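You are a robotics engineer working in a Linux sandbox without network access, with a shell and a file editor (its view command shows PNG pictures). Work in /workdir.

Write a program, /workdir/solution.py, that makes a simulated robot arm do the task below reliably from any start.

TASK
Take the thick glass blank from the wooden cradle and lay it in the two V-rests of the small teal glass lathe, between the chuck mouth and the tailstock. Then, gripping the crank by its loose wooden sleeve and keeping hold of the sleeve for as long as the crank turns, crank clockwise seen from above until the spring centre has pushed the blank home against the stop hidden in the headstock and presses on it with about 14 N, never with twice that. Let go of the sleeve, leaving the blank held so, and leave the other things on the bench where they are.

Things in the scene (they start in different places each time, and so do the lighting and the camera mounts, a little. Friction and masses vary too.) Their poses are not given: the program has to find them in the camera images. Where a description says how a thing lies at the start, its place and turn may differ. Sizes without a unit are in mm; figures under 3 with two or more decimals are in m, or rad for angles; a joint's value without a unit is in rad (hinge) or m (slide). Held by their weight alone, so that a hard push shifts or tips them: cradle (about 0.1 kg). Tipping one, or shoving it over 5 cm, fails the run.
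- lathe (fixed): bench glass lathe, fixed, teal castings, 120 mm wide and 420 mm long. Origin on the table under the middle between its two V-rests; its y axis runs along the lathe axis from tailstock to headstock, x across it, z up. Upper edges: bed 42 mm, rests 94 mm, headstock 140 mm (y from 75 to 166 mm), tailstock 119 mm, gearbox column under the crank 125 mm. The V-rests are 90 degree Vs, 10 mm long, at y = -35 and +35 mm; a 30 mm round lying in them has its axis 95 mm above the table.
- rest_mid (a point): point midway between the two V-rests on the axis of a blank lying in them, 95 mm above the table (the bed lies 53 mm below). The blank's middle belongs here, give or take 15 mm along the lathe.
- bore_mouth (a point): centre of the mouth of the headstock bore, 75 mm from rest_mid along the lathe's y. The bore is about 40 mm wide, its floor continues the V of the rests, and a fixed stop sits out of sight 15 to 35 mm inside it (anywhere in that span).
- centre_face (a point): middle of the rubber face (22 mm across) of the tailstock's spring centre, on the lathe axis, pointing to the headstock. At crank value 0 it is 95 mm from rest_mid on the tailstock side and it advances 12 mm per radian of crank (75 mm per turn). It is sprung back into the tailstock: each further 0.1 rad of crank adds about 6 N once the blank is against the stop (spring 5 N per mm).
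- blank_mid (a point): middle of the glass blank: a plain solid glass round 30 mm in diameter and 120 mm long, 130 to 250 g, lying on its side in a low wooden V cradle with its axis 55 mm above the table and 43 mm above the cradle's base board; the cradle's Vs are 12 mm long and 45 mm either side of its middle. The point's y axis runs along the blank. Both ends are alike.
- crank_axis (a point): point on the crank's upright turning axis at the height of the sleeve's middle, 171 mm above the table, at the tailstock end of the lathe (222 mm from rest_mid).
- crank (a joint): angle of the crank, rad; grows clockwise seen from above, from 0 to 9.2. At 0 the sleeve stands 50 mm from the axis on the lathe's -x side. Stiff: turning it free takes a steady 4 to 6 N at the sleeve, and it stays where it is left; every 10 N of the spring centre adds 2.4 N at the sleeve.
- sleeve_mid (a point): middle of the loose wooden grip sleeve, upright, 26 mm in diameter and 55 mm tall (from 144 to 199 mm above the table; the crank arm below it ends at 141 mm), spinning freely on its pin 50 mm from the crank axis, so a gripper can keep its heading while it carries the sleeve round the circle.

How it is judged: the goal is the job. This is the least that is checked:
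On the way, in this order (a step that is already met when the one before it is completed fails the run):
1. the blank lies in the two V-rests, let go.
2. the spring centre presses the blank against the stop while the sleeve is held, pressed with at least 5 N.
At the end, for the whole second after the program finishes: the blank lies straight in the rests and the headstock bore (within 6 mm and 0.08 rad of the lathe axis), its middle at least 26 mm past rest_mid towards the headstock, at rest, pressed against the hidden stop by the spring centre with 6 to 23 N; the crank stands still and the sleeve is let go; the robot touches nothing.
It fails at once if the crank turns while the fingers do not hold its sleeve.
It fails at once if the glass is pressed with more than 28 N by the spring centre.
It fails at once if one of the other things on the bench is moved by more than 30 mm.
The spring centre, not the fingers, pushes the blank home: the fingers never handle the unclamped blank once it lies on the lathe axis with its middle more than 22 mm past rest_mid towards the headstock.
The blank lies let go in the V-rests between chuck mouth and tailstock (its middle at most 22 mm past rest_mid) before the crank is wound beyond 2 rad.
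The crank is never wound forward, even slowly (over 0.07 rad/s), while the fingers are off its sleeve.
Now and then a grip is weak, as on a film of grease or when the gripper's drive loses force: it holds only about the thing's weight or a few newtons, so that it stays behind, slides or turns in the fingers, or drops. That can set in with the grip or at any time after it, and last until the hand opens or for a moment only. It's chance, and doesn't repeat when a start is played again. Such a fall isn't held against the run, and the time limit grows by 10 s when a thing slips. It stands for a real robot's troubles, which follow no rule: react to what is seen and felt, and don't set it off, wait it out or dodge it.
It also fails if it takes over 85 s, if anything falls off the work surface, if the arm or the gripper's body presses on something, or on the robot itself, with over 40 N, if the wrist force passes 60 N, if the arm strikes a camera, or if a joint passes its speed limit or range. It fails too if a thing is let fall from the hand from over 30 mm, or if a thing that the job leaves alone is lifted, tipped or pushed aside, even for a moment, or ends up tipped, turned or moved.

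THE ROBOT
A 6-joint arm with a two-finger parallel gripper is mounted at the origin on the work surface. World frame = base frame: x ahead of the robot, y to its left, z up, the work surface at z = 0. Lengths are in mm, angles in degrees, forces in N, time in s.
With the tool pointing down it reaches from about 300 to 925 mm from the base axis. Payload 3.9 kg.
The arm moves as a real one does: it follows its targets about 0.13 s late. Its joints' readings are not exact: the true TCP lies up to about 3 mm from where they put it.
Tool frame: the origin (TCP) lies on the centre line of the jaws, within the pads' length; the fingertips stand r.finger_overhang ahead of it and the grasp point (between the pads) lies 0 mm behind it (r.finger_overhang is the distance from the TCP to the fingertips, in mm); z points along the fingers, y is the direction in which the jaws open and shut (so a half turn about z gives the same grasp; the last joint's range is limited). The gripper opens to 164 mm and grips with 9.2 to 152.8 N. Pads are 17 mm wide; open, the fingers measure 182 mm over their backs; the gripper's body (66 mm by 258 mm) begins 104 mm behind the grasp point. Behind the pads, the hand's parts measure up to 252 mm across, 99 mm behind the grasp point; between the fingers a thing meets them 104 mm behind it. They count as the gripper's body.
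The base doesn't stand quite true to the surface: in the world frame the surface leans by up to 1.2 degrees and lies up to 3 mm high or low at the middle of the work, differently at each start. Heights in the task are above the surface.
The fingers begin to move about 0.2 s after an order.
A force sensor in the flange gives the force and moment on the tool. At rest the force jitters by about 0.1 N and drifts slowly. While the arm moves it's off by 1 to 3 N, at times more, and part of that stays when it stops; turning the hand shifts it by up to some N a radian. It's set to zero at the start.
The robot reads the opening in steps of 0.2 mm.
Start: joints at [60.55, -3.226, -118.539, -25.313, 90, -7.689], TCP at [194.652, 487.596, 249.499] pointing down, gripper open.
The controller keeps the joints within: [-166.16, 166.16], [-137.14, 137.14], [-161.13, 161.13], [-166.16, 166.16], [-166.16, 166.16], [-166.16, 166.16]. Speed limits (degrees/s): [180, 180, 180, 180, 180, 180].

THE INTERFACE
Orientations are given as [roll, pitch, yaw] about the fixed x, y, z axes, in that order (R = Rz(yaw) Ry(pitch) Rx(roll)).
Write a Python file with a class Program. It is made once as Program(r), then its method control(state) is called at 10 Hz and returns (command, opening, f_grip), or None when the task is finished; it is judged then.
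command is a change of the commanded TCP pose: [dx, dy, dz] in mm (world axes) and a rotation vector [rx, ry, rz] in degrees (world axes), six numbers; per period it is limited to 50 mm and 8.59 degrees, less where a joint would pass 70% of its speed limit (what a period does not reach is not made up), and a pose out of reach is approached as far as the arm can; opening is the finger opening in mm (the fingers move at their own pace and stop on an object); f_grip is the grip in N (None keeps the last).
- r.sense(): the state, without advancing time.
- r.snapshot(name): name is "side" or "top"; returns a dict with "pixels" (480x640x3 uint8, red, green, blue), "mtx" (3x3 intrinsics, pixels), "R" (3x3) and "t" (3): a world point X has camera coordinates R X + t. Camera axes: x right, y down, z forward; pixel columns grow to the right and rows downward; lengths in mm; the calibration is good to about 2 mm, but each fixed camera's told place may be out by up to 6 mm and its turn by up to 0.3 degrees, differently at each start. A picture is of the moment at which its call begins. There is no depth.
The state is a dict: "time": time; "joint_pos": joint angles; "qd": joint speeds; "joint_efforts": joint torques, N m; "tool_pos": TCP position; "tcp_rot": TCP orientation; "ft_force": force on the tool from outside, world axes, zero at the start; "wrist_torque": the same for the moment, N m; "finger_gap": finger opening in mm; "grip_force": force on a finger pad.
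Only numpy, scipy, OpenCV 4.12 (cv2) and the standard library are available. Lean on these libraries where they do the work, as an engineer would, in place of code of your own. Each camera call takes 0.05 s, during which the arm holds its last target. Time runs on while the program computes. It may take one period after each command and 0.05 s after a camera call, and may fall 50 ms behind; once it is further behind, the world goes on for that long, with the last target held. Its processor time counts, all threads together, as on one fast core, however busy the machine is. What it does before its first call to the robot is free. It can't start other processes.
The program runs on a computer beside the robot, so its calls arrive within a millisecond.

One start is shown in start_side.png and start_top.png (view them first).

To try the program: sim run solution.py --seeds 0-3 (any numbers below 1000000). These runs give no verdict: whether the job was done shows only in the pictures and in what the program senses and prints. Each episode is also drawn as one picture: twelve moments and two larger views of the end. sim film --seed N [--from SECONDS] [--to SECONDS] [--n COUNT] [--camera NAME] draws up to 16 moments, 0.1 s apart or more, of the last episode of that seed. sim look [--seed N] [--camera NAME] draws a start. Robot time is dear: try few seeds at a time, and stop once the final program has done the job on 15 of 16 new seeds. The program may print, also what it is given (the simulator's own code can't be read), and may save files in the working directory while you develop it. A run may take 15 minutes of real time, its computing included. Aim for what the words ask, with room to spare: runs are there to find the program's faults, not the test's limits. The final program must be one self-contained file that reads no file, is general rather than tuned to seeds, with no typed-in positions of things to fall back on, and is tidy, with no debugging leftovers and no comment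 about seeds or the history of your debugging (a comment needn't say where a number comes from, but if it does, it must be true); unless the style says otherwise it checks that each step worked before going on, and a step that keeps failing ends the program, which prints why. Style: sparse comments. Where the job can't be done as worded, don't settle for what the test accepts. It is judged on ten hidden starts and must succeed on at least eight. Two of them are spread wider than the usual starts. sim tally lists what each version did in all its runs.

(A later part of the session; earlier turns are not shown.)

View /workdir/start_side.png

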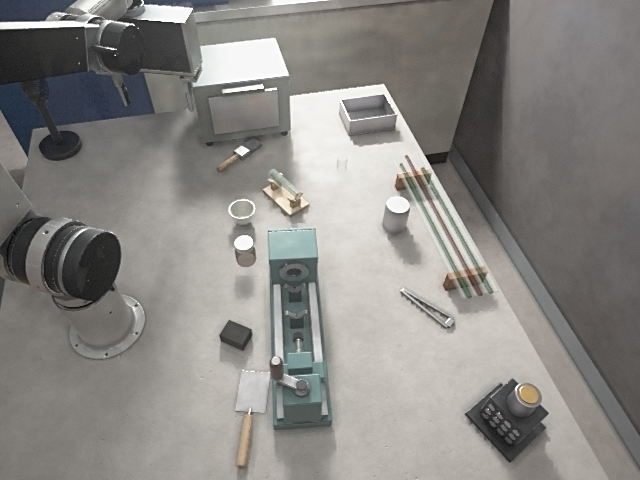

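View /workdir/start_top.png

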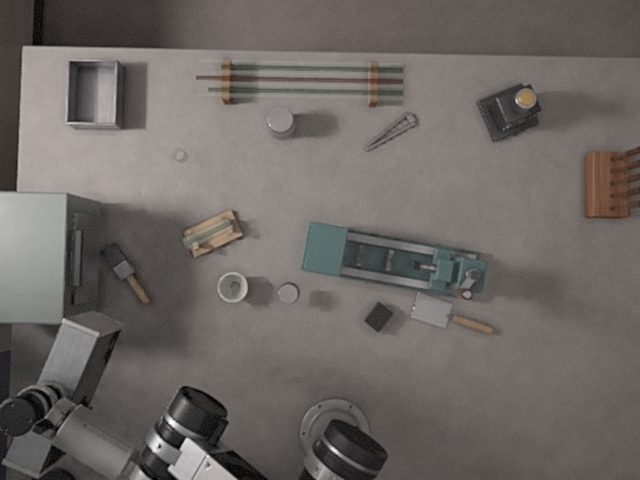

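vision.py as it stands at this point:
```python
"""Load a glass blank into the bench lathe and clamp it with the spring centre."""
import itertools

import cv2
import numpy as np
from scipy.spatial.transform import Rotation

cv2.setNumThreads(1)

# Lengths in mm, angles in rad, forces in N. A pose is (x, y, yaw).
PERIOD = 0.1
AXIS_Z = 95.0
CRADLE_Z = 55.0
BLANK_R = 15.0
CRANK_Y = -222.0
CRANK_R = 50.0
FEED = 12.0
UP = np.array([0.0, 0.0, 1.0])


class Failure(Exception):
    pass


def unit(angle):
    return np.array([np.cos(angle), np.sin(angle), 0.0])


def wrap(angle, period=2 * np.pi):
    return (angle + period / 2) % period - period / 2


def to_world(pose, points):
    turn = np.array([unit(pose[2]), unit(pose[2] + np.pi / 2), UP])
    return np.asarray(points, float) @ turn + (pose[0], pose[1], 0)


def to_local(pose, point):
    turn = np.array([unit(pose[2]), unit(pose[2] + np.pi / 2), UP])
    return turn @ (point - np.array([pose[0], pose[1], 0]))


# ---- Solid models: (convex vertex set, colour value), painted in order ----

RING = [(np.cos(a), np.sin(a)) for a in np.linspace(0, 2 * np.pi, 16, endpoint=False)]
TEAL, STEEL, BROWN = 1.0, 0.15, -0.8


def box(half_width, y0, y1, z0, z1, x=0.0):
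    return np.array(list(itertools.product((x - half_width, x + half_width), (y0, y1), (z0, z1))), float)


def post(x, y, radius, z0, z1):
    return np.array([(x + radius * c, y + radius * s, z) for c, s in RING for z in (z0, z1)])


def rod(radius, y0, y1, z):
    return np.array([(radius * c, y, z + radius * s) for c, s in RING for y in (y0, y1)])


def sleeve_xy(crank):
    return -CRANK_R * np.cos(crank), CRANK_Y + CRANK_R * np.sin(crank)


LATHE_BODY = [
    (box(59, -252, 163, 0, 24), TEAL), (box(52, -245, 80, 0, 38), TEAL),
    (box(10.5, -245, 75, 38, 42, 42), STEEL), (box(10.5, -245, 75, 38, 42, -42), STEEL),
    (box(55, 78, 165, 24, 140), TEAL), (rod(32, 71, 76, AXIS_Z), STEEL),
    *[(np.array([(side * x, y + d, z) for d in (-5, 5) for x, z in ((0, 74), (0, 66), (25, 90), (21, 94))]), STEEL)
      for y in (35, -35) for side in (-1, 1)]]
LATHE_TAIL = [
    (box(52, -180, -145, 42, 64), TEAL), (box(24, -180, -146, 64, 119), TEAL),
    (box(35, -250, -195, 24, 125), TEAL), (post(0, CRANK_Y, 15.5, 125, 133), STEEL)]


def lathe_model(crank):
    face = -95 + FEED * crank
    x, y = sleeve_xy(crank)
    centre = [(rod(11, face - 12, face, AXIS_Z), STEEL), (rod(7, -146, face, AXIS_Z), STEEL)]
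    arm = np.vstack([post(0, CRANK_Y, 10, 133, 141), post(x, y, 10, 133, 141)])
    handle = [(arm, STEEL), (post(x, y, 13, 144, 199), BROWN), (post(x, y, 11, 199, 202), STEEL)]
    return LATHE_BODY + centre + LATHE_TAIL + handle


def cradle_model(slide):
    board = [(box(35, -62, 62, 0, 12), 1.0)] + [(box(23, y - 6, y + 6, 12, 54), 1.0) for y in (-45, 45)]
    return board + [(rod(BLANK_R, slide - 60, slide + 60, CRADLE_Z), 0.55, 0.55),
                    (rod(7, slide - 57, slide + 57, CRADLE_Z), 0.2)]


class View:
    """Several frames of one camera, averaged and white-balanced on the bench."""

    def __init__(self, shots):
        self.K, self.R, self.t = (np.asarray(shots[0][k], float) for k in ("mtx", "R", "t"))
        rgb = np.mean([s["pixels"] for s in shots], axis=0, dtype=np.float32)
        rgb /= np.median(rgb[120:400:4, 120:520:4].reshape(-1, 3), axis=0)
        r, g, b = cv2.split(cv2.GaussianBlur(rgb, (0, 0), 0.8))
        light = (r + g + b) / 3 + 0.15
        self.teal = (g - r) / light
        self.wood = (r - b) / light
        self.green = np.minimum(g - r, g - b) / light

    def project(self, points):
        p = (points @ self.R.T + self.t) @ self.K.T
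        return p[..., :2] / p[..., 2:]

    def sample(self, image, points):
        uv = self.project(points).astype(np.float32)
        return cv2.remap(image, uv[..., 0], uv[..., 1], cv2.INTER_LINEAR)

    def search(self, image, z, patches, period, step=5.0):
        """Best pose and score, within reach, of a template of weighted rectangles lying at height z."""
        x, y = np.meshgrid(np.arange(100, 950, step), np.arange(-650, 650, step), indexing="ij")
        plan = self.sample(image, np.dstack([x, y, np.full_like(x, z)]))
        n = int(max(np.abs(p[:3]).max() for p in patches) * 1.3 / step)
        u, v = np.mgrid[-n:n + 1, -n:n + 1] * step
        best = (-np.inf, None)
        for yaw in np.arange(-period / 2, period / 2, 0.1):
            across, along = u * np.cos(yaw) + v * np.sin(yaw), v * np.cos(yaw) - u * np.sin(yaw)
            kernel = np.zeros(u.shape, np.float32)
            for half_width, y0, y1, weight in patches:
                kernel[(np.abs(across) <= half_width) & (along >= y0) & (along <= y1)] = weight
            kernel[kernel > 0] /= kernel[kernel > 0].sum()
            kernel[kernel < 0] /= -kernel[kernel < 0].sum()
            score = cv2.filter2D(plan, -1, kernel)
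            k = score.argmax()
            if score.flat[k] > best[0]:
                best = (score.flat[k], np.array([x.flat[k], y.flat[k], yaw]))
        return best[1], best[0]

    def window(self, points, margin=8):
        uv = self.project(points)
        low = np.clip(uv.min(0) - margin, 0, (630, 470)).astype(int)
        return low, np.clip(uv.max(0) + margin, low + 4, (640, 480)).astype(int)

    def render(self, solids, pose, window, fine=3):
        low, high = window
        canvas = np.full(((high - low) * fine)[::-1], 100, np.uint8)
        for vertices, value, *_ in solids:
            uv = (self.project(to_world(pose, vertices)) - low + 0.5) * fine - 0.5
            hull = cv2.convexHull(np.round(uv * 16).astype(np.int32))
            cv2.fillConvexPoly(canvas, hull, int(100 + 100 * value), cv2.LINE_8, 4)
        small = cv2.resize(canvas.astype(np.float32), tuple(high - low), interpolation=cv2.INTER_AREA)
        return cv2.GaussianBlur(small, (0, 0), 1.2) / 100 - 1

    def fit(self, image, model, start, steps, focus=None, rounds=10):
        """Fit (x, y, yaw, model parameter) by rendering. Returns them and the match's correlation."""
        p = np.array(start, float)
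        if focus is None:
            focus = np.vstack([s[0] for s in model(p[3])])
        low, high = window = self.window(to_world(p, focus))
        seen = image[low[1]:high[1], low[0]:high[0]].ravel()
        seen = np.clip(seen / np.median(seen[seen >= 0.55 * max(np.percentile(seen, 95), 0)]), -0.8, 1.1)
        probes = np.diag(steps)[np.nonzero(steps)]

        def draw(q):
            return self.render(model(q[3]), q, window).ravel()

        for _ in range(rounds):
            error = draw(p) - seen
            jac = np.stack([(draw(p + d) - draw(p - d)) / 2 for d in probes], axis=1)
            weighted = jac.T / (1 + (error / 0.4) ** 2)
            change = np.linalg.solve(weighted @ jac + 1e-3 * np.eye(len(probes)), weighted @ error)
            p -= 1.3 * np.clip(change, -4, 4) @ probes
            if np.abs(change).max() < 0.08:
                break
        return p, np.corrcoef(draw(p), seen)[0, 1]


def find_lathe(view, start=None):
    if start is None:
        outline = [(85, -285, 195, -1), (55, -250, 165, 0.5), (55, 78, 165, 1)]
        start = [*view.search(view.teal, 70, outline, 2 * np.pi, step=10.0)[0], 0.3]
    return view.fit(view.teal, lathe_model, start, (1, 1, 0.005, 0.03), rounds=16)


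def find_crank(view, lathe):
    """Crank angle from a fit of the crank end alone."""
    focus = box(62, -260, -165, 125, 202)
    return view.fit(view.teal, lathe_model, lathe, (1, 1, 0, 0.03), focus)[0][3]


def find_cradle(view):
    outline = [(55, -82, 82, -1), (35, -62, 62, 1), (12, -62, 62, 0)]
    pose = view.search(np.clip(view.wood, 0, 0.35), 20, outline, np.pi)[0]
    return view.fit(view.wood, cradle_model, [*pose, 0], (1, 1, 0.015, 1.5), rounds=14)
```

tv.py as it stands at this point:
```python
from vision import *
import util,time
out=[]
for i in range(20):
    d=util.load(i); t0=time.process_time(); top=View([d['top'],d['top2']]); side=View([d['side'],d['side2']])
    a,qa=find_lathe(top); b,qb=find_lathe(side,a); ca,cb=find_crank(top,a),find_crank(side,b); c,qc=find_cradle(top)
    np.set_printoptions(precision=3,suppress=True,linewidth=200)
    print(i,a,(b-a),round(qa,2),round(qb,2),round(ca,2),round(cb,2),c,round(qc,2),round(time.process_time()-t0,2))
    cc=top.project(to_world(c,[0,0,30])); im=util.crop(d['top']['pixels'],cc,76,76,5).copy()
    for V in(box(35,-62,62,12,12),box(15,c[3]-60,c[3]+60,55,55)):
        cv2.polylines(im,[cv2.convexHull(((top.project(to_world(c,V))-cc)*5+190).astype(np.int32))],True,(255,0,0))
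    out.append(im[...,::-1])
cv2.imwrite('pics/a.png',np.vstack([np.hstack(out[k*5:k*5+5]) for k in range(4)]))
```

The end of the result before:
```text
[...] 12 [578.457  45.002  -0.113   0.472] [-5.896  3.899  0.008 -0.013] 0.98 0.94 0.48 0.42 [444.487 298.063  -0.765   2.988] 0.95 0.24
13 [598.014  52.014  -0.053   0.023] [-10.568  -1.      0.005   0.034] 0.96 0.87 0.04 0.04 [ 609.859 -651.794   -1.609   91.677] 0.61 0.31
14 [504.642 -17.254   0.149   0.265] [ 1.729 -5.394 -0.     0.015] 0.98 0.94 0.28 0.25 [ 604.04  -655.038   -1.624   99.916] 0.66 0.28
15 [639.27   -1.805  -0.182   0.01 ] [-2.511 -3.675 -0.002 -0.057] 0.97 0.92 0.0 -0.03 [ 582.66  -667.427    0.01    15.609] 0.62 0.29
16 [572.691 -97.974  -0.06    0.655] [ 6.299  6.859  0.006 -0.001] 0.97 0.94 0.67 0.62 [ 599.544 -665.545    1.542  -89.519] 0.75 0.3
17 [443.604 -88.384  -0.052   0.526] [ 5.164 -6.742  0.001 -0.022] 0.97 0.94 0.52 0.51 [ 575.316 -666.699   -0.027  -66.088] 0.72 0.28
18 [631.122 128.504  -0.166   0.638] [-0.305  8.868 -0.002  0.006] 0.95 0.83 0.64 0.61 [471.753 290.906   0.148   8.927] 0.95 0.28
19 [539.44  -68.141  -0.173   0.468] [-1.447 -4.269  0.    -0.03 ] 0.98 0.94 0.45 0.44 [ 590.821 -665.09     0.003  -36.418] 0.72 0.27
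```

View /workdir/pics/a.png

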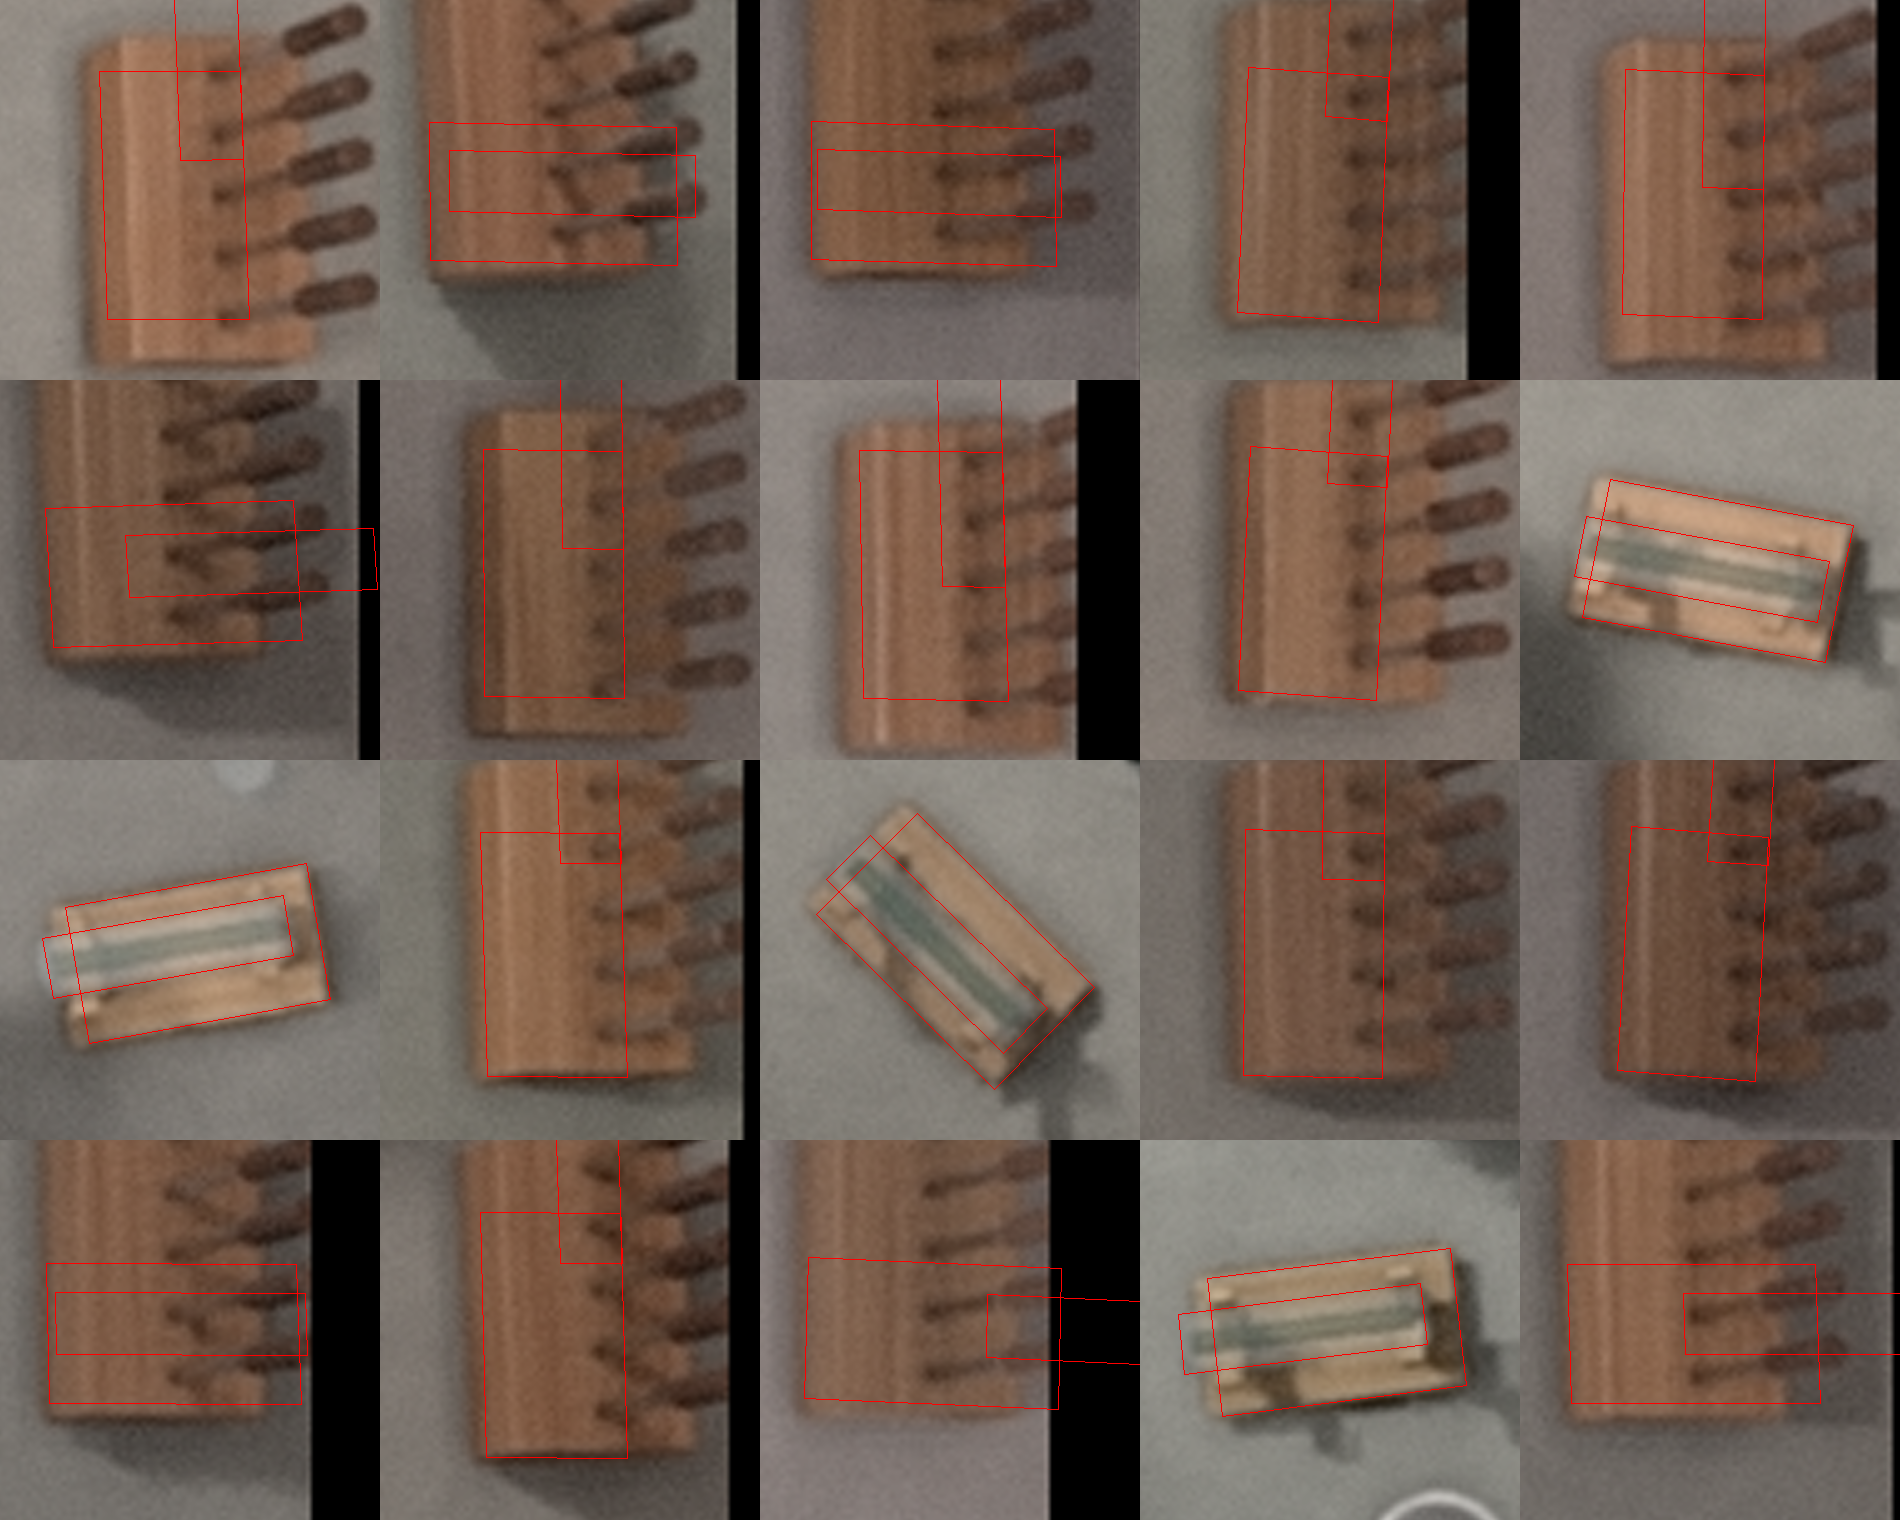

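```bash
cd /workdir; python3 - <<'E'
s=open('vision.py').read()
s=s.replace("[(55, -82, 82, -1), (35, -62, 62, 1), (12, -62, 62, 0)]","[(55, -85, 85, -1), (35, -65, 65, 1), (14, -65, 65, 0), (8, -50, 50, -8)]").replace("box(35, -62, 62, 0, 12)","box(35, -65, 65, 0, 12)")
s=s.replace("0.55, 0.55)","0.55)").replace("value, *_ in","value in").replace("np.clip(view.wood, 0, 0.35), 20,","np.clip(view.wood, 0, 0.35), 35,")
open('vision.py','w').write(s)
E
sed -i 's/box(35,-62,62/box(35,-65,65/' tv.py; OMP_NUM_THREADS=1 python3 tv.py | cut -c 85-
```

View /workdir/pics/a.png

```text
 0.51 [446.162 348.003   0.56    4.43 ] 0.9 0.26
0.21 [433.511 249.846   0.187  -1.311] 0.91 0.31
6 [577.642 360.408   0.197   5.472] 0.95 0.24
6 [389.255 346.245  -0.34    7.553] 0.92 0.24
6 [541.737 323.536   0.082   1.981] 0.94 0.28
8 [468.632 259.964   0.21    2.466] 0.93 0.24
 [420.057 445.239  -0.521  -3.735] 0.92 0.29
 [488.418 286.861   0.01   -5.12 ] 0.88 0.25
7 [425.397 353.964  -0.43   -5.441] 0.86 0.26
0.67 [482.34  375.784  -0.22   -4.764] 0.97 0.27
6 [593.578 367.63    0.201   2.005] 0.96 0.27
9 0.12 [409.346 283.358  -0.456   8.27 ] 0.96 0.27
42 [446.261 299.774  -0.755   1.407] 0.96 0.25
4 0.04 [447.876 380.431   0.04   -2.102] 0.94 0.3
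25 [588.982 287.496   0.414   4.943] 0.97 0.28
03 [568.302 334.301   0.412   4.821] 0.96 0.29
62 [571.928 279.722  -0.482  -4.354] 0.97 0.29
51 [504.914 263.418  -0.565  -5.694] 0.95 0.27
61 [471.619 292.727   0.145   7.001] 0.96 0.27
44 [539.786 250.406  -0.163  -0.748] 0.96 0.24
```

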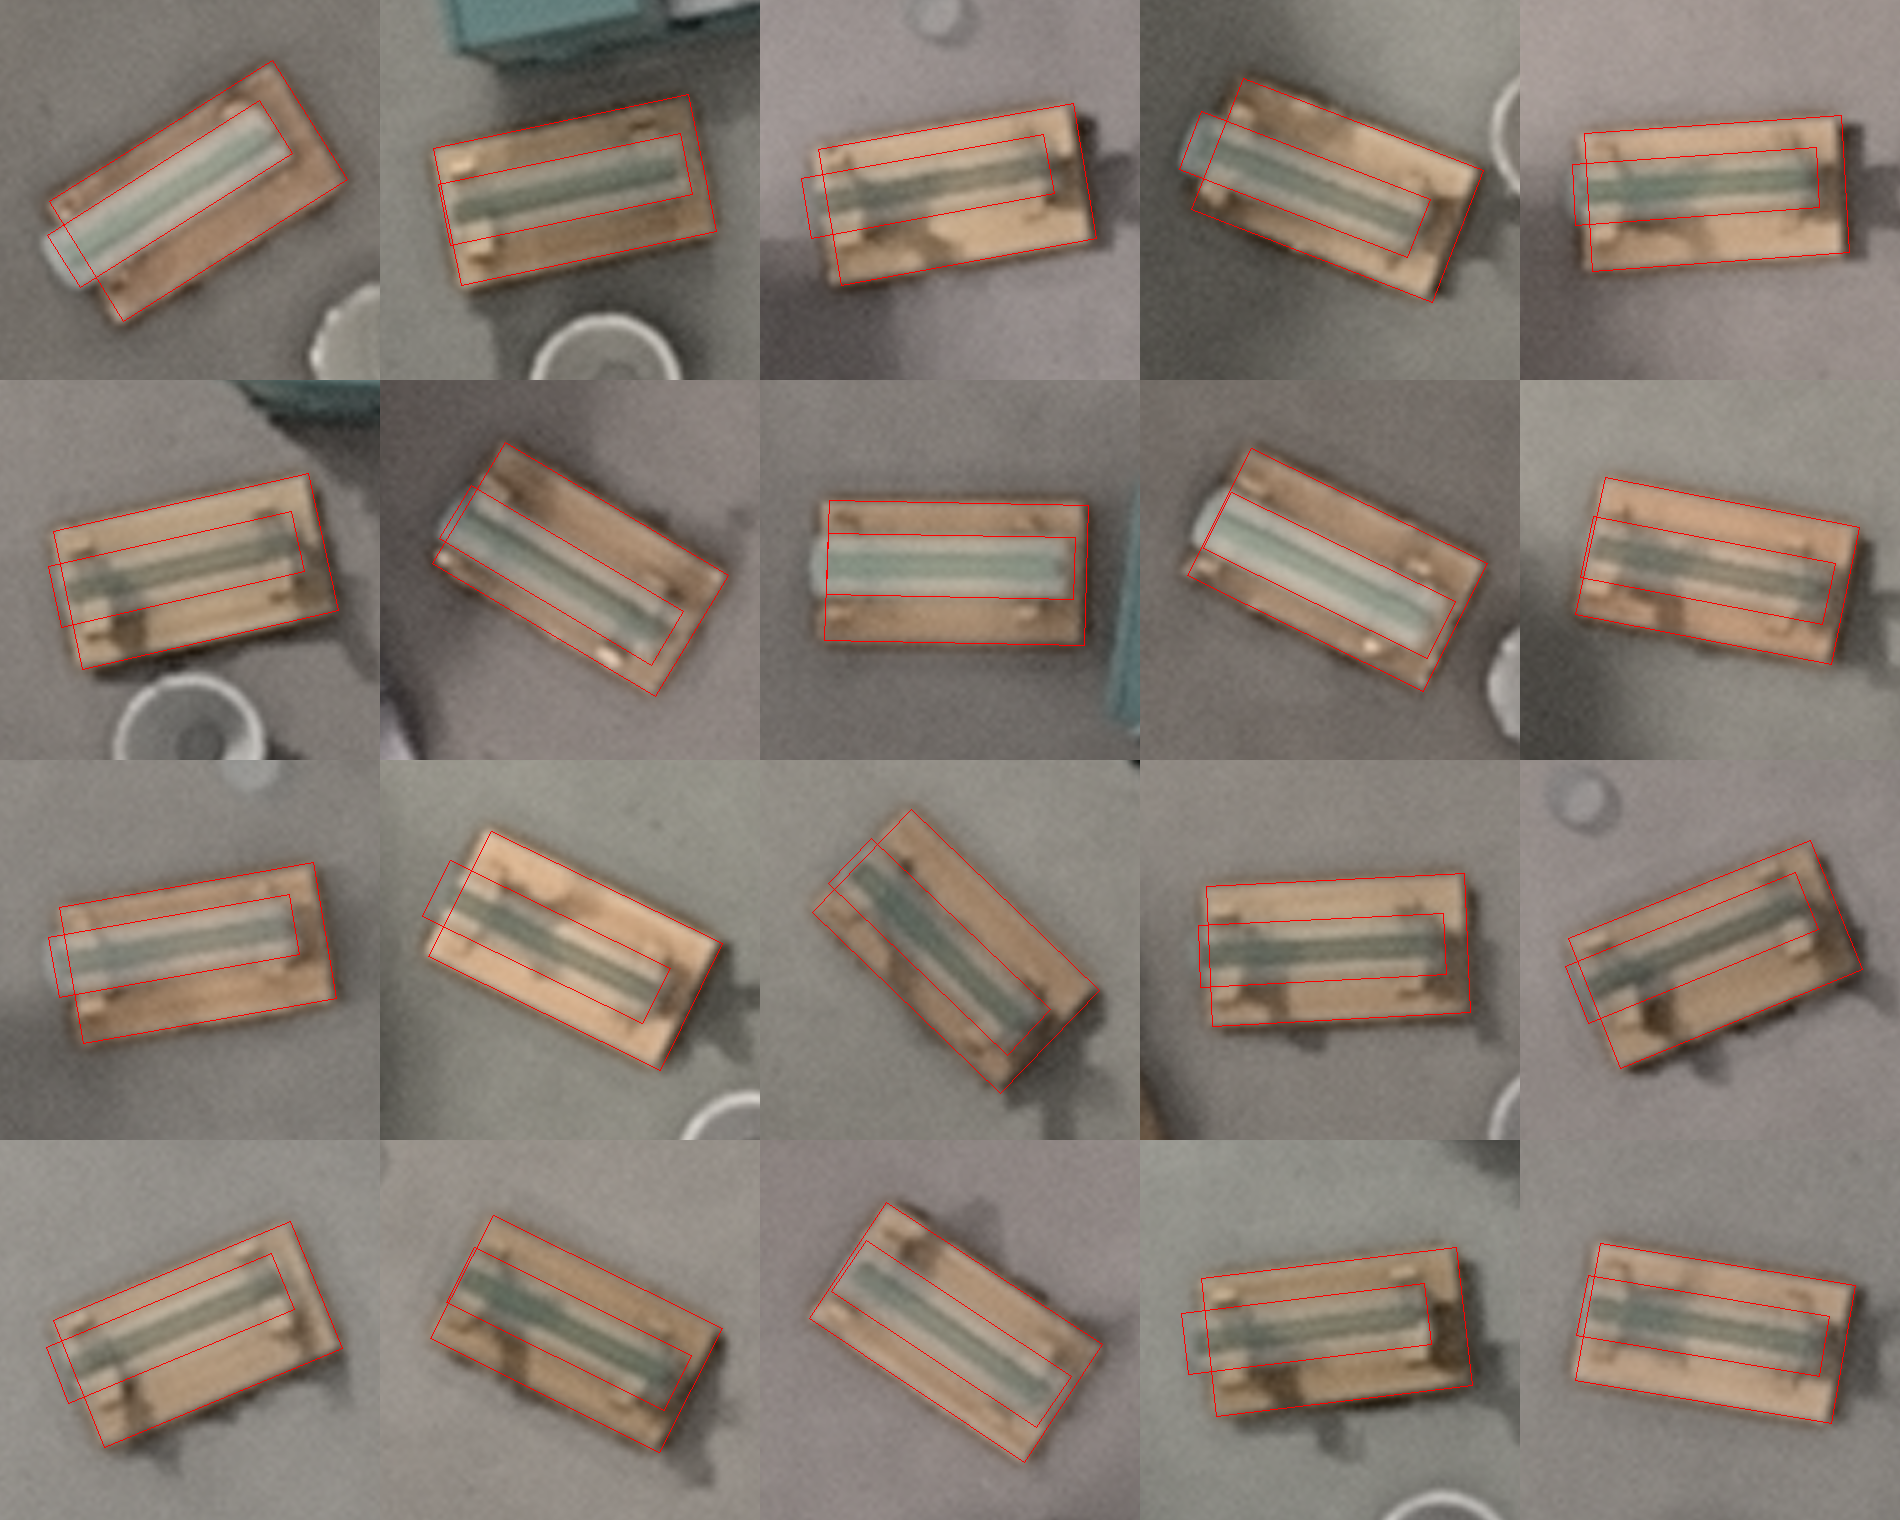

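```bash
cd /workdir; cat > exp_body.py <<'E'

import pickle
class Program:
    def __init__(self, r):
        self.r=r; self.gen=None; self.log=[]; self.tag=''; self.pics=[]
    def control(self, st):
        self.st=st
        if self.gen is None:
            self.pos=np.array(st['tool_pos']); self.yaw=np.radians(st['tcp_rot'][2]); self.sent=(self.pos.copy(),self.yaw); self.opening=164; self.grip=20; self.gen=self.job()
        self.F=np.array(st['ft_force'])
        self.log.append(dict(st,tag=self.tag,cmd=self.pos.copy(),op=self.opening))
        try: next(self.gen)
        except StopIteration:
            pickle.dump((self.log,self.info,self.pics),open('data/exp.pkl','wb')); return None
        d=self.pos-self.sent[0]; dy=self.yaw-self.sent[1]; self.sent=(self.pos.copy(),self.yaw)
        return [*d,0,0,np.degrees(dy)],self.opening,self.grip
    def wait(self,n):
        for _ in range(n): yield
    def move(self,p,yaw=None,v=250):
        p0,y0=self.pos.copy(),self.yaw; yaw=y0 if yaw is None else yaw; D=np.linalg.norm(p-p0)
        T=max(1.5*D/v,np.sqrt(6*D/1200),1.5*abs(yaw-y0)/1.2,.1); n=int(np.ceil(T*10))
        for k in range(1,n+1):
            s=k/n; s=s*s*(3-2*s); self.pos=p0+s*(p-p0); self.yaw=y0+s*(yaw-y0); yield
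    def look(self,n): return View([self.r.snapshot(n) for _ in range(3)])
    def pic(self): self.pics.append({n:self.r.snapshot(n) for n in('top','side')})
    def job(self):
        top,side=self.look('top'),self.look('side')
        a,_=find_lathe(top); b,_=find_lathe(side,a); th=(find_crank(top,a)+find_crank(side,b))/2; c,_=find_cradle(top)
        L=a+(b-a)*(.5,.25,.5,0); off=np.array([*(L-a)[:2],0]); self.info=dict(a=a,b=b,L=L,th=th,c=c); print(self.info)
        g=to_world(c,[0,c[3],53])+off
        self.tag='go'; self.opening=62
        yield from self.move(g*(1,1,0)+(0,0,200),c[2]+np.pi/2)
        yield from self.move(g,v=150); self.tag='still'; yield from self.wait(8); self.pic()
        self.tag='close'; self.opening=0; self.grip=10; yield from self.wait(15); self.grip=40; yield from self.wait(5)
        self.tag='lift'; yield from self.move(g*(1,1,0)+(0,0,185),v=150); yield from self.wait(8); self.pic()
        self.tag='carry'; p=to_world(L,[0,-4,185]); yield from self.move(p,L[2]+np.pi/2); yield from self.move(p-(0,0,75),v=150); yield from self.wait(8); self.pic()
        self.tag='seat'; F0=self.F.copy(); ex=unit(L[2])
        for _ in range(80):
            f=self.F-F0
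            if f[2]>6: break
            self.pos=self.pos-UP*(.7 if f[2]<1 else .15)+ex*np.clip(.1*(f@ex),-.6,.6); yield
        yield from self.wait(5)
        self.tag='open'; self.opening=56; yield from self.wait(8); seat=to_local(L,self.st['tool_pos']); print('seat',seat)
        self.tag='go2'; yield from self.move(self.pos*(1,1,0)+(0,0,235))
        s=to_world(L,[*sleeve_xy(th),175]); C=to_world(L,[0,CRANK_Y,175]); er=(s-C)/50
        yield from self.move(s+(0,0,60),L[2]+np.pi/2-th); self.pic(); yield from self.move(s,v=100); yield from self.wait(6); self.pic()
        self.tag='close2'; F0=self.F.copy(); self.opening=0; self.grip=10
        for _ in range(25):
            self.pos=self.pos+er*np.clip(.08*((self.F-F0)@er),-1,1); yield
        self.grip=40; yield from self.wait(5); self.tag='probe'
        for d in(.5,.5,-1,-.5,-.5,1):
            self.pos=self.pos+er*d; yield from self.wait(6)
        self.tag='crank'; C=self.pos-50*er; R=50; hist=[]; self.info['F0']=F0; self.info['C']=C
        while th<7.4:
            e=-unit(L[2]-th); t=np.cross(e,UP); f=self.F-F0
            R+=np.clip(.04*(f@e),-.7,.7)
            if np.linalg.norm(f)>30: break
            hist.append(-f@t)
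            if th>5.3 and np.mean(hist[-2:])>np.median(hist[-40:-15])+3: break
            th+=.05 if th<4.8 else .02; self.pos=C-R*unit(L[2]-th); yield
        print(th); self.tag='hold'; yield from self.wait(10); self.pic(); self.tag='open2'; self.opening=56; yield from self.wait(10)
        yield from self.move(self.pos+(0,0,70)); self.pic()
E
cat vision.py exp_body.py > exp.py; sim run exp.py --seeds 0-0; cat > show.py <<'E'
import pickle,numpy as np,sys
np.set_printoptions(precision=2,suppress=True,linewidth=220)
log,info,pics=pickle.load(open('data/exp.pkl','rb'))
for s in log:
    if s['tag'] in sys.argv[1:]: print(f"{s['time']:.1f}",s['tag'],s['cmd'],s['tool_pos']-s['cmd'],s['ft_force'],(s['wrist_torque']*1000).round(),round(s['finger_gap'],1),round(s['grip_force'],1))
E
python3 show.py still close lift carry seat open; ls pics
```

```text
seed 0: ran (53.95 s, 0.25 s of it while the program computed)
  peaks (forces smoothed over 0.04 s; joint_speed as a share of its limit): {'wrist_N': 26.14, 'joint_speed': 0.38}
  printed:
    {'a': array([ 4.77809402e+02, -1.29764736e+02, -1.96766693e-01,  4.66101646e-01]), 'b': array([ 4.71144287e+02, -1.30332798e+02, -1.94050527e-01,  4.89174622e-01]), 'L': array([ 4.74476844e+02, -1.29906751e+02, -1.95408610e-01,  4.66101646e-01]), 'th': np.float64(0.4891782058870001), 'c': array([446.14679878, 348.0958855 ,   0.54346322,   4.78616961])}
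    seat [ 0.43891661 -3.65568561 86.68413861]
    7.25917820588694
seed 0 drawn, picture: /workdir/pics/film_21_0.png
1 run
4.0 still [440.34 352.05  53.  ] [0.13 0.35 1.42] [-7.54 -1.68 -0.35] [-58. 267.  -0.] 62.1 0.0
4.0 still [440.34 352.05  53.  ] [0.27 0.39 0.76] [-7.54 -1.62 -0.02] [-46. 264. -20.] 62.1 0.0
4.2 still [440.34 352.05  53.  ] [0.29 0.42 0.66] [-7.77 -1.21  0.4 ] [-57. 263. -12.] 62.1 0.0
4.2 still [440.34 352.05  53.  ] [0.28 0.43 0.64] [-7.33 -1.44  0.4 ] [-50. 245.  -9.] 62.1 0.0
4.3 still [440.34 352.05  53.  ] [0.26 0.38 0.57] [-7.43 -1.75  0.32] [-56. 256. -11.] 62.1 0.0
4.5 still [440.34 352.05  53.  ] [0.22 0.34 0.5 ] [-7.4  -1.45  0.11] [-55. 254.  11.] 62.1 0.0
4.5 still [440.34 352.05  53.  ] [0.23 0.38 0.51] [-7.37 -1.46  0.39] [-58. 264. -13.] 62.1 0.0
4.7 still [440.34 352.05  53.  ] [0.2  0.35 0.46] [-7.27 -1.4   0.18] [-61. 243.  -9.] 62.1 0.0
4.8 close [440.34 352.05  53.  ] [0.2  0.34 0.44] [-7.39 -1.85  0.05] [-58. 259. -11.] 62.1 0.0
5.0 close [440.34 352.05  53.  ] [0.18 0.35 0.45] [-7.35 -1.45  0.1 ] [-64. 264.   3.] 62.1 0.0
5.0 close [440.34 352.05  53.  ] [0.2  0.32 0.43] [-7.74 -1.68  0.36] [-62. 265. -11.] 52.7 0.0
5.2 close [440.34 352.05  53.  ] [0.19 0.33 0.43] [-7.58 -1.57  0.13] [-63. 259.  -1.] 38.6 0.0
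5.2 close [440.34 352.05  53.  ] [0.12 0.34 0.4 ] [-7.16 -1.9  -0.02] [ -9. 174. -10.] 29.7 10.0
5.3 close [440.34 352.05  53.  ] [0.14 0.31 0.4 ] [-6.86 -1.21  0.46] [ -2. 161.  -6.] 29.7 10.0
5.5 close [440.34 352.05  53.  ] [0.15 0.31 0.42] [-7.07 -1.44  0.16] [-12. 161. -15.] 29.7 10.0
5.5 close [440.34 352.05  53.  ] [0.12 0.34 0.38] [-6.96 -1.69  0.39] [-11. 152. -11.] 29.7 10.0
5.7 close [440.34 352.05  53.  ] [0.14 0.3  0.39] [-7.21 -1.41  0.25] [ -9. 153. -18.] 29.7 10.0
5.8 close [440.34 352.05  53.  ] [0.14 0.31 0.39] [-7.01 -1.57 -0.11] [  4. 152.  -1.] 29.7 10.0
5.8 close [440.34 352.05  53.  ] [0.15 0.34 0.4 ] [-7.04 -1.62  0.04] [ -5. 157. -11.] 29.7 10.0
6.0 close [440.34 352.05  53.  ] [0.12 0.32 0.4 ] [-6.91 -1.58 -0.  ] [ -1. 151. -11.] 29.7 10.0
6.0 close [440.34 352.05  53.  ] [0.13 0.32 0.39] [-7.1  -1.7   0.19] [ -7. 163. -12.] 29.7 10.0
6.2 close [440.34 352.05  53.  ] [0.13 0.29 0.38] [-6.77 -1.66 -0.07] [ -3. 162.  -5.] 29.7 10.0
6.2 close [440.34 352.05  53.  ] [0.12 0.28 0.39] [-7.07 -1.42  0.12] [  4. 162.   1.] 29.7 10.0
6.3 close [440.34 352.05  53.  ] [0.1  0.3  0.36] [-6.93 -1.35 -0.27] [ 13. 148. -17.] 29.1 40.0
6.5 close [440.34 352.05  53.  ] [0.13 0.3  0.39] [-7.06 -1.4  -0.47] [ 12. 149. -14.] 29.1 40.0
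6.5 close [440.34 352.05  53.  ] [0.12 0.33 0.38] [-6.89 -1.5  -0.44] [ 10. 140. -10.] 29.1 40.0
6.7 close [440.34 352.05  53.  ] [0.16 0.29 0.4 ] [-7.04 -1.49 -0.7 ] [ 12. 148.  -6.] 29.1 40.0
6.8 close [440.34 352.05  53.  ] [0.08 0.3  0.36] [-6.74 -1.26 -0.15] [ -4. 154.  -6.] 29.1 40.0
6.8 lift [440.34 352.05  54.92] [ 0.11  0.32 -1.53] [-6.31 -1.23 -0.7 ] [56. 80. -9.] 29.1 40.0
7.0 lift [440.34 352.05  60.31] [-0.76 -0.2  -5.97] [-7.88 -1.92 -1.93] [-87. 288.  -3.] 29.1 40.0
7.0 lift [440.34 352.05  68.59] [-0.98 -0.4  -9.72] [-7.44 -2.36 -2.45] [-73. 262. -14.] 29.1 40.0
7.2 lift [440.34 352.05  79.17] [ -0.46  -0.04 -12.15] [-7.21 -1.83 -2.02] [-72. 234.   6.] 29.1 40.0
7.2 lift [440.34 352.05  91.48] [ -0.13   0.15 -14.15] [-7.43 -2.02 -3.32] [-70. 244.  -5.] 29.1 40.0
7.3 lift [440.34 352.05 104.95] [ -0.08   0.2  -15.81] [-6.73 -1.76 -1.76] [-53. 242.   0.] 29.1 40.0
7.5 lift [440.34 352.05 119.  ] [ -0.     0.27 -16.74] [-7.11 -1.66 -2.42] [-75. 220.  10.] 29.1 40.0
7.5 lift [440.34 352.05 133.05] [  0.04   0.28 -17.03] [-6.95 -1.42 -2.06] [-51. 246.  -7.] 29.1 40.0
7.7 lift [440.34 352.05 146.52] [  0.07   0.29 -16.53] [-7.53 -2.33 -1.91] [-62. 222.   3.] 29.1 40.0
7.8 lift [440.34 352.05 158.83] [  0.08   0.29 -15.37] [-7.56 -1.81 -1.72] [-61. 231.   2.] 29.1 40.0
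7.8 lift [440.34 352.05 169.41] [  0.11   0.3  -13.43] [-6.79 -1.84 -1.46] [-58. 223.   4.] 29.1 40.0
8.0 lift [440.34 352.05 177.69] [  0.12   0.31 -10.8 ] [-7.69 -1.68 -1.17] [-70. 257.  -3.] 29.1 40.0
8.1 lift [440.34 352.05 183.08] [ 0.12  0.31 -7.49] [-7.02 -1.23 -1.78] [-57. 233.  -9.] 29.1 40.0
8.2 lift [440.34 352.05 185.  ] [ 0.14  0.34 -3.47] [-7.51 -1.86 -1.12] [-66. 248.   2.] 29.1 40.0
8.2 lift [440.34 352.05 185.  ] [ 0.15  0.33 -0.65] [-7.51 -2.35 -1.  ] [-69. 256.   1.] 29.1 40.0
8.3 lift [440.34 352.05 185.  ] [0.03 0.28 0.01] [-7.69 -2.24 -1.2 ] [-69. 263.  -3.] 29.1 40.0
8.4 lift [440.34 352.05 185.  ] [0.01 0.24 0.11] [-7.49 -1.84 -1.37] [-68. 263.  -7.] 29.1 40.0
8.6 lift [440.34 352.05 185.  ] [0.08 0.27 0.23] [-7.71 -1.96 -1.8 ] [-67. 257.  -4.] 29.1 40.0
8.7 lift [440.34 352.05 185.  ] [0.12 0.29 0.28] [-7.43 -2.28 -1.85] [-69. 249.  -3.] 29.1 40.0
8.8 lift [440.34 352.05 185.  ] [0.12 0.33 0.33] [-7.57 -2.03 -1.94] [-69. 246.   0.] 29.1 40.0
8.8 lift [440.34 352.05 185.  ] [0.14 0.33 0.36] [-7.35 -1.97 -1.85] [-60. 257.  -9.] 29.1 40.0
8.9 lift [440.34 352.05 185.  ] [0.16 0.35 0.41] [-7.75 -1.87 -1.64] [-57. 262.   8.] 29.1 40.0
9.2 carry [440.45 350.47 185.  ] [0.22 1.75 0.57] [-7.5  -1.79 -1.91] [-42. 261.  -3.] 29.1 40.0
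9.2 carry [440.76 345.86 185.  ] [0.56 5.14 1.28] [-7.28 -1.06 -0.98] [ 40. 226.  -9.] 29.1 40.0
9.3 carry [441.27 338.45 185.  ] [-0.05  8.31  0.9 ] [-6.6  -0.9  -2.16] [ 37. 247.  -1.] 29.1 40.0
9.4 carry [441.96 328.44 185.  ] [-0.42 11.34  0.66] [-7.18 -0.79 -1.39] [ 27. 249.  -9.] 29.1 40.0
9.6 carry [442.81 316.06 185.  ] [-0.62 14.27  0.61] [-7.23 -0.67 -1.8 ] [ 24. 257.  -3.] 29.1 40.0
9.7 carry [443.81 301.52 185.  ] [-0.8  16.89  0.58] [-6.76 -1.7  -1.28] [ -4. 266.  -2.] 29.1 40.0
9.8 carry [444.94 285.03 185.  ] [-0.97 19.34  0.54] [-7.16 -1.34 -1.68] [  7. 229.   3.] 29.1 40.0
9.8 carry [446.19 266.82 185.  ] [-1.07 21.48  0.52] [-6.58 -0.51 -1.04] [ 22. 223.   1.] 29.1 40.0
9.9 carry [447.55 247.1  185.  ] [-1.16 23.4   0.55] [-6.69 -0.28 -1.95] [ 18. 217.   2.] 29.1 40.0
10.1 carry [448.99 226.08 185.  ] [-1.26 25.11  0.55] [-6.37  0.6  -1.83] [ 23. 218. -10.] 29.1 40.0
10.2 carry [450.51 203.98 185.  ] [-1.29 26.56  0.62] [-5.9   0.47 -2.08] [ 14. 197.   3.] 29.1 40.0
10.2 carry [452.08 181.02 185.  ] [-1.17 27.76  0.72] [-6.96 -0.03 -1.52] [  9. 192.   8.] 29.1 40.0
10.3 carry [453.7  157.41 185.  ] [-0.94 28.73  0.96] [-5.58 -1.04 -2.02] [  7. 185.  -7.] 29.1 40.0
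10.4 carry [455.35 133.37 185.  ] [-1.03 29.37  0.92] [-5.51  0.84 -2.19] [ 12. 174.  -0.] 29.1 40.0
10.6 carry [457.02 109.11 185.  ] [-1.03 29.75  0.92] [-4.61  0.08 -1.05] [ 17. 171.   5.] 29.1 40.0
10.7 carry [458.69  84.85 185.  ] [-1.06 29.86  0.91] [-4.31 -0.33 -0.93] [ 20. 157.  -2.] 29.1 40.0
10.8 carry [460.34  60.81 185.  ] [-1.04 29.68  0.93] [-4.98 -0.75 -0.97] [  4. 153.   3.] 29.1 40.0
10.8 carry [461.96  37.2  185.  ] [-1.07 29.27  0.88] [-4.6  -0.29 -2.31] [ 12. 133.  -1.] 29.1 40.0
10.9 carry [463.53  14.24 185.  ] [-1.02 28.57  0.93] [-2.85 -0.24 -1.81] [ -7. 105.   1.] 29.1 40.0
11.1 carry [465.05  -7.86 185.  ] [-1.14 27.67  0.92] [-2.16  0.5  -1.6 ] [-9. 67. 14.] 29.1 40.0
11.2 carry [466.49 -28.88 185.  ] [-2.05 26.57  0.35] [-3.97  0.4  -2.68] [ -9. 126.   2.] 29.1 40.0
11.2 carry [467.85 -48.6  185.  ] [-2.32 25.2   0.17] [-3.1   0.64 -1.34] [-14. 106.  -8.] 29.1 40.0
11.3 carry [469.1  -66.82 185.  ] [-2.34 23.51  0.11] [-3.37  0.39 -1.42] [-6. 83. -4.] 29.1 40.0
11.4 carry [470.23 -83.3  185.  ] [-2.23 21.5   0.14] [-2.58 -0.14 -2.43] [-16.  64.  -8.] 29.1 40.0
11.6 carry [471.23 -97.84 185.  ] [-2.11 19.21  0.17] [-2.45  0.4  -1.92] [-33.  75.   6.] 29.1 40.0
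11.7 carry [ 472.08 -110.22  185.  ] [-1.9  16.69  0.16] [-1.82  0.15 -0.98] [-40.  49.  11.] 29.1 40.0
11.8 carry [ 472.77 -120.23  185.  ] [-1.33 13.81  0.33] [-1.92 -0.69 -1.46] [-42.  52.  -7.] 29.1 40.0
11.8 carry [ 473.28 -127.64  185.  ] [-0.85 10.64  0.4 ] [-2.14 -0.43 -1.36] [-49.  42.   7.] 29.1 40.0
11.9 carry [ 473.59 -132.25  185.  ] [-0.52  7.33  0.35] [-0.84 -0.27 -2.07] [-59.  16.   1.] 29.1 40.0
12.1 carry [ 473.7  -133.83  185.  ] [-0.19  3.71  0.37] [-1.99  0.08 -2.12] [-60.  35.   0.] 29.1 40.0
12.2 carry [ 473.7  -133.83  181.78] [0.18 1.23 3.26] [-1.82  0.48 -2.  ] [  5. 111.  -4.] 29.1 40.0
12.2 carry [ 473.7  -133.83  173.28] [1.33 0.07 9.81] [-1.51  0.93  0.32] [-9. 21. -2.] 29.1 40.0
12.3 carry [ 473.7  -133.83  161.27] [ 1.15  0.08 14.2 ] [-1.47  0.69 -0.48] [16. 76.  2.] 29.1 40.0
12.4 carry [ 473.7  -133.83  147.5 ] [ 1.01  0.11 16.79] [-2.4   0.37 -0.25] [16. 56. 16.] 29.1 40.0
12.6 carry [ 473.7  -133.83  133.73] [ 1.    0.08 17.55] [-1.67  0.83 -0.47] [ 8. 48.  4.] 29.1 40.0
12.7 carry [ 473.7  -133.83  121.72] [ 0.89  0.14 16.07] [-1.37  0.51 -1.28] [ 9. 38.  4.] 29.1 40.0
12.8 carry [ 473.7  -133.83  113.22] [ 0.74  0.18 12.51] [-2.37  0.26 -1.26] [32. 50. -3.] 29.1 40.0
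12.8 carry [ 473.7  -133.83  110.  ] [0.54 0.3  6.75] [-2.14  0.22 -2.12] [10. 61. 16.] 29.1 40.0
12.9 carry [ 473.7  -133.83  110.  ] [0.39 0.34 2.19] [-1.84 -0.16 -2.04] [-7. 42.  9.] 29.1 40.0
13.1 carry [ 473.7  -133.83  110.  ] [0.43 0.29 0.98] [-1.45  0.05 -1.31] [ 2. 38.  9.] 29.1 40.0
13.2 carry [ 473.7  -133.83  110.  ] [0.44 0.24 0.81] [-1.21  0.14 -1.12] [ 1. 45.  9.] 29.1 40.0
13.2 carry [ 473.7  -133.83  110.  ] [0.39 0.27 0.72] [-1.55  0.14 -1.  ] [ 1. 37. -2.] 29.1 40.0
13.3 carry [ 473.7  -133.83  110.  ] [0.33 0.28 0.63] [-1.63  0.06 -0.94] [ 0. 59. -4.] 29.1 40.0
13.4 carry [ 473.7  -133.83  110.  ] [0.25 0.31 0.53] [-1.98  0.27 -0.97] [16. 56. -0.] 29.1 40.0
13.6 carry [ 473.7  -133.83  110.  ] [0.24 0.34 0.52] [-1.81  0.22 -1.16] [ 7. 54. 13.] 29.1 40.0
13.7 carry [ 473.7  -133.83  110.  ] [0.22 0.35 0.48] [-1.79  0.39 -1.21] [-4. 46. 19.] 29.1 40.0
13.8 seat [ 473.7  -133.83  109.3 ] [0.19 0.34 1.04] [-1.75  0.21 -0.95] [-1. 56. -4.] 29.1 40.0
13.9 seat [ 473.71 -133.83  108.6 ] [0.22 0.34 1.28] [-2.46  0.45 -0.95] [ 8. 63.  8.] 29.1 40.0
14.1 seat [ 473.64 -133.82  107.9 ] [0.22 0.34 1.27] [-2.16  0.71 -1.18] [17. 50.  7.] 29.1 40.0
14.2 seat [ 473.6  -133.81  107.2 ] [0.21 0.33 1.27] [-2.    0.86 -1.14] [11. 50.  8.] 29.1 40.0
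14.2 seat [ 473.57 -133.8   106.5 ] [0.23 0.34 1.29] [-1.92  0.43 -0.88] [23. 48.  5.] 29.1 40.0
14.3 seat [ 473.56 -133.8   105.8 ] [0.21 0.34 1.26] [-1.78  0.24 -1.11] [ 2. 55. -6.] 29.1 40.0
14.4 seat [ 473.56 -133.8   105.1 ] [0.2  0.37 1.3 ] [-1.95  0.04 -1.16] [-4. 53.  7.] 29.1 40.0
14.6 seat [ 473.55 -133.8   104.4 ] [0.17 0.33 1.27] [-1.99  0.13 -1.12] [-2. 43. 13.] 29.1 40.0
14.7 seat [ 473.54 -133.8   103.7 ] [0.19 0.29 1.29] [-1.76  0.02 -1.5 ] [-7. 34. -5.] 29.1 40.0
14.8 seat [ 473.55 -133.8   103.  ] [0.19 0.32 1.3 ] [-1.9   0.05 -1.43] [12. 42.  3.] 29.1 40.0
14.8 seat [ 473.54 -133.8   102.3 ] [0.17 0.29 1.29] [-1.66 -0.01 -1.34] [-3. 38.  8.] 29.1 40.0
14.9 seat [ 473.56 -133.8   101.6 ] [0.15 0.28 1.31] [-1.72  0.22 -1.55] [-2. 41. 10.] 29.1 40.0
15.1 seat [ 473.57 -133.8   100.9 ] [0.17 0.33 1.28] [-1.66  0.01 -0.92] [-5. 48. -1.] 29.1 40.0
15.2 seat [ 473.59 -133.81  100.2 ] [0.16 0.33 1.28] [-2.42  0.22 -1.28] [-5. 51.  4.] 29.1 40.0
15.2 seat [ 473.53 -133.8    99.5 ] [0.2  0.3  1.27] [-1.75  0.27 -0.86] [12. 55.  4.] 29.1 40.0
15.3 seat [ 473.54 -133.8    98.8 ] [0.18 0.31 1.27] [-1.71 -0.18 -1.12] [-1. 44. 13.] 29.1 40.0
15.4 seat [ 473.56 -133.8    98.1 ] [0.16 0.33 1.3 ] [-1.6   0.38 -1.27] [ 1. 57.  2.] 29.1 40.0
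15.6 seat [ 473.57 -133.81   97.4 ] [0.14 0.31 1.29] [-1.92 -0.38 -1.66] [-2. 46.  6.] 29.1 40.0
15.7 seat [ 473.57 -133.81   96.7 ] [0.17 0.32 1.3 ] [-1.15 -0.15 -1.51] [-2. 32.  7.] 29.1 40.0
15.8 seat [ 473.65 -133.82   96.  ] [0.13 0.33 1.29] [-1.07  0.18 -1.52] [ 8. 35.  2.] 29.1 40.0
15.8 seat [ 473.72 -133.83   95.3 ] [0.07 0.31 1.27] [-1.81  0.52 -1.17] [ 5. 52.  1.] 29.1 40.0
15.9 seat [ 473.71 -133.83   94.6 ] [0.13 0.3  1.28] [-1.65  0.89 -1.3 ] [15. 49. -5.] 29.1 40.0
16.1 seat [ 473.72 -133.83   93.9 ] [0.16 0.33 1.29] [-1.94  0.48 -1.35] [22. 56. 10.] 29.1 40.0
16.1 seat [ 473.7  -133.83   93.2 ] [0.18 0.26 1.29] [-1.8   0.45 -1.48] [11. 49. 10.] 29.1 40.0
16.2 seat [ 473.7  -133.83   92.5 ] [0.18 0.27 1.29] [-1.64  0.3  -1.16] [11. 54. -2.] 29.1 40.0
16.4 seat [ 473.71 -133.83   91.8 ] [0.17 0.29 1.31] [-2.1   0.35 -0.9 ] [11. 65.  1.] 29.1 40.0
16.4 seat [ 473.69 -133.83   91.1 ] [0.17 0.3  1.27] [-1.85  0.36 -1.39] [17. 34. 14.] 29.1 40.0
16.6 seat [ 473.68 -133.83   90.4 ] [0.17 0.28 1.28] [-1.69  0.81 -1.24] [ 6. 42.  5.] 29.1 40.0
16.6 seat [ 473.68 -133.83   89.7 ] [0.17 0.32 1.27] [-1.78  0.63 -1.28] [17. 42.  5.] 29.1 40.0
16.8 seat [ 473.68 -133.83   89.  ] [0.19 0.28 1.32] [-2.02  0.81 -1.4 ] [ 8. 49. -2.] 29.1 40.0
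16.9 seat [ 473.65 -133.82   88.3 ] [0.16 0.29 1.29] [-1.73  0.65 -1.23] [10. 48.  3.] 29.1 40.0
16.9 seat [ 473.65 -133.82   87.6 ] [0.15 0.3  1.26] [-1.33 -0.13 -1.27] [-13. -11.  -0.] 29.1 40.0
17.1 seat [ 473.7  -133.83   86.9 ] [0.44 0.18 1.56] [-0.28 -0.12  0.73] [ -20. -272.  -12.] 29.1 40.0
17.1 seat [ 473.86 -133.86   86.75] [0.61 0.05 1.35] [ 0.18 -0.25  1.96] [ -52. -515.   -6.] 29.1 40.0
17.2 seat [ 474.06 -133.9    86.6 ] [ 0.58 -0.    1.25] [-0.1   0.5   4.79] [  39. -483.  -73.] 29.1 40.0
17.4 seat [ 474.22 -133.93   86.45] [0.52 0.01 1.28] [-3.32  2.18 11.28] [ 517.  508. -142.] 29.1 40.0
17.4 seat [ 474.22 -133.93   86.45] [0.55 0.03 1.21] [-7.72  4.02 17.  ] [ 988. 1602. -140.] 29.1 40.0
17.6 seat [ 474.22 -133.93   86.45] [0.58 0.01 1.24] [-8.2   4.28 17.38] [1081. 1778. -144.] 29.1 40.0
17.6 seat [ 474.22 -133.93   86.45] [0.61 0.01 1.24] [-8.56  4.08 17.33] [1100. 1830. -136.] 29.1 40.0
17.8 seat [ 474.22 -133.93   86.45] [ 0.61 -0.02  1.27] [-8.54  4.29 17.4 ] [1104. 1822. -138.] 29.1 40.0
17.9 seat [ 474.22 -133.93   86.45] [ 0.6  -0.02  1.25] [-8.66  4.39 17.09] [1100. 1814. -142.] 29.1 40.0
17.9 open [ 474.22 -133.93   86.45] [0.56 0.01 1.22] [-8.62  4.35 17.43] [1092. 1817. -142.] 29.1 40.0
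18.1 open [ 474.22 -133.93   86.45] [ 0.57 -0.    1.23] [-8.49  4.24 17.54] [1102. 1808. -147.] 29.1 40.0
18.1 open [ 474.22 -133.93   86.45] [0.18 0.13 0.58] [-1.62 -0.07 -0.05] [-15.  66.   7.] 38.2 0.0
18.2 open [ 474.22 -133.93   86.45] [0.11 0.19 0.4 ] [-2.01 -0.1   0.13] [ 2. 48. 11.] 51.6 0.0
18.4 open [ 474.22 -133.93   86.45] [0.06 0.22 0.33] [-1.69 -0.15 -0.18] [-21.  53.   9.] 55.6 0.0
18.4 open [ 474.22 -133.93   86.45] [-0.02  0.24  0.26] [-1.9  -0.42  0.07] [-31.  49.  -0.] 56.0 0.0
18.6 open [ 474.22 -133.93   86.45] [-0.02  0.34  0.22] [-1.53  0.    0.19] [-15.  33.   7.] 56.0 0.0
18.6 open [ 474.22 -133.93   86.45] [-0.02  0.35  0.23] [-1.58  0.07 -0.14] [-14.  46.   6.] 56.0 0.0
a.png
all_side.png
all_top.png
b.png
c.png
film_21_0.png
look_1.png
```

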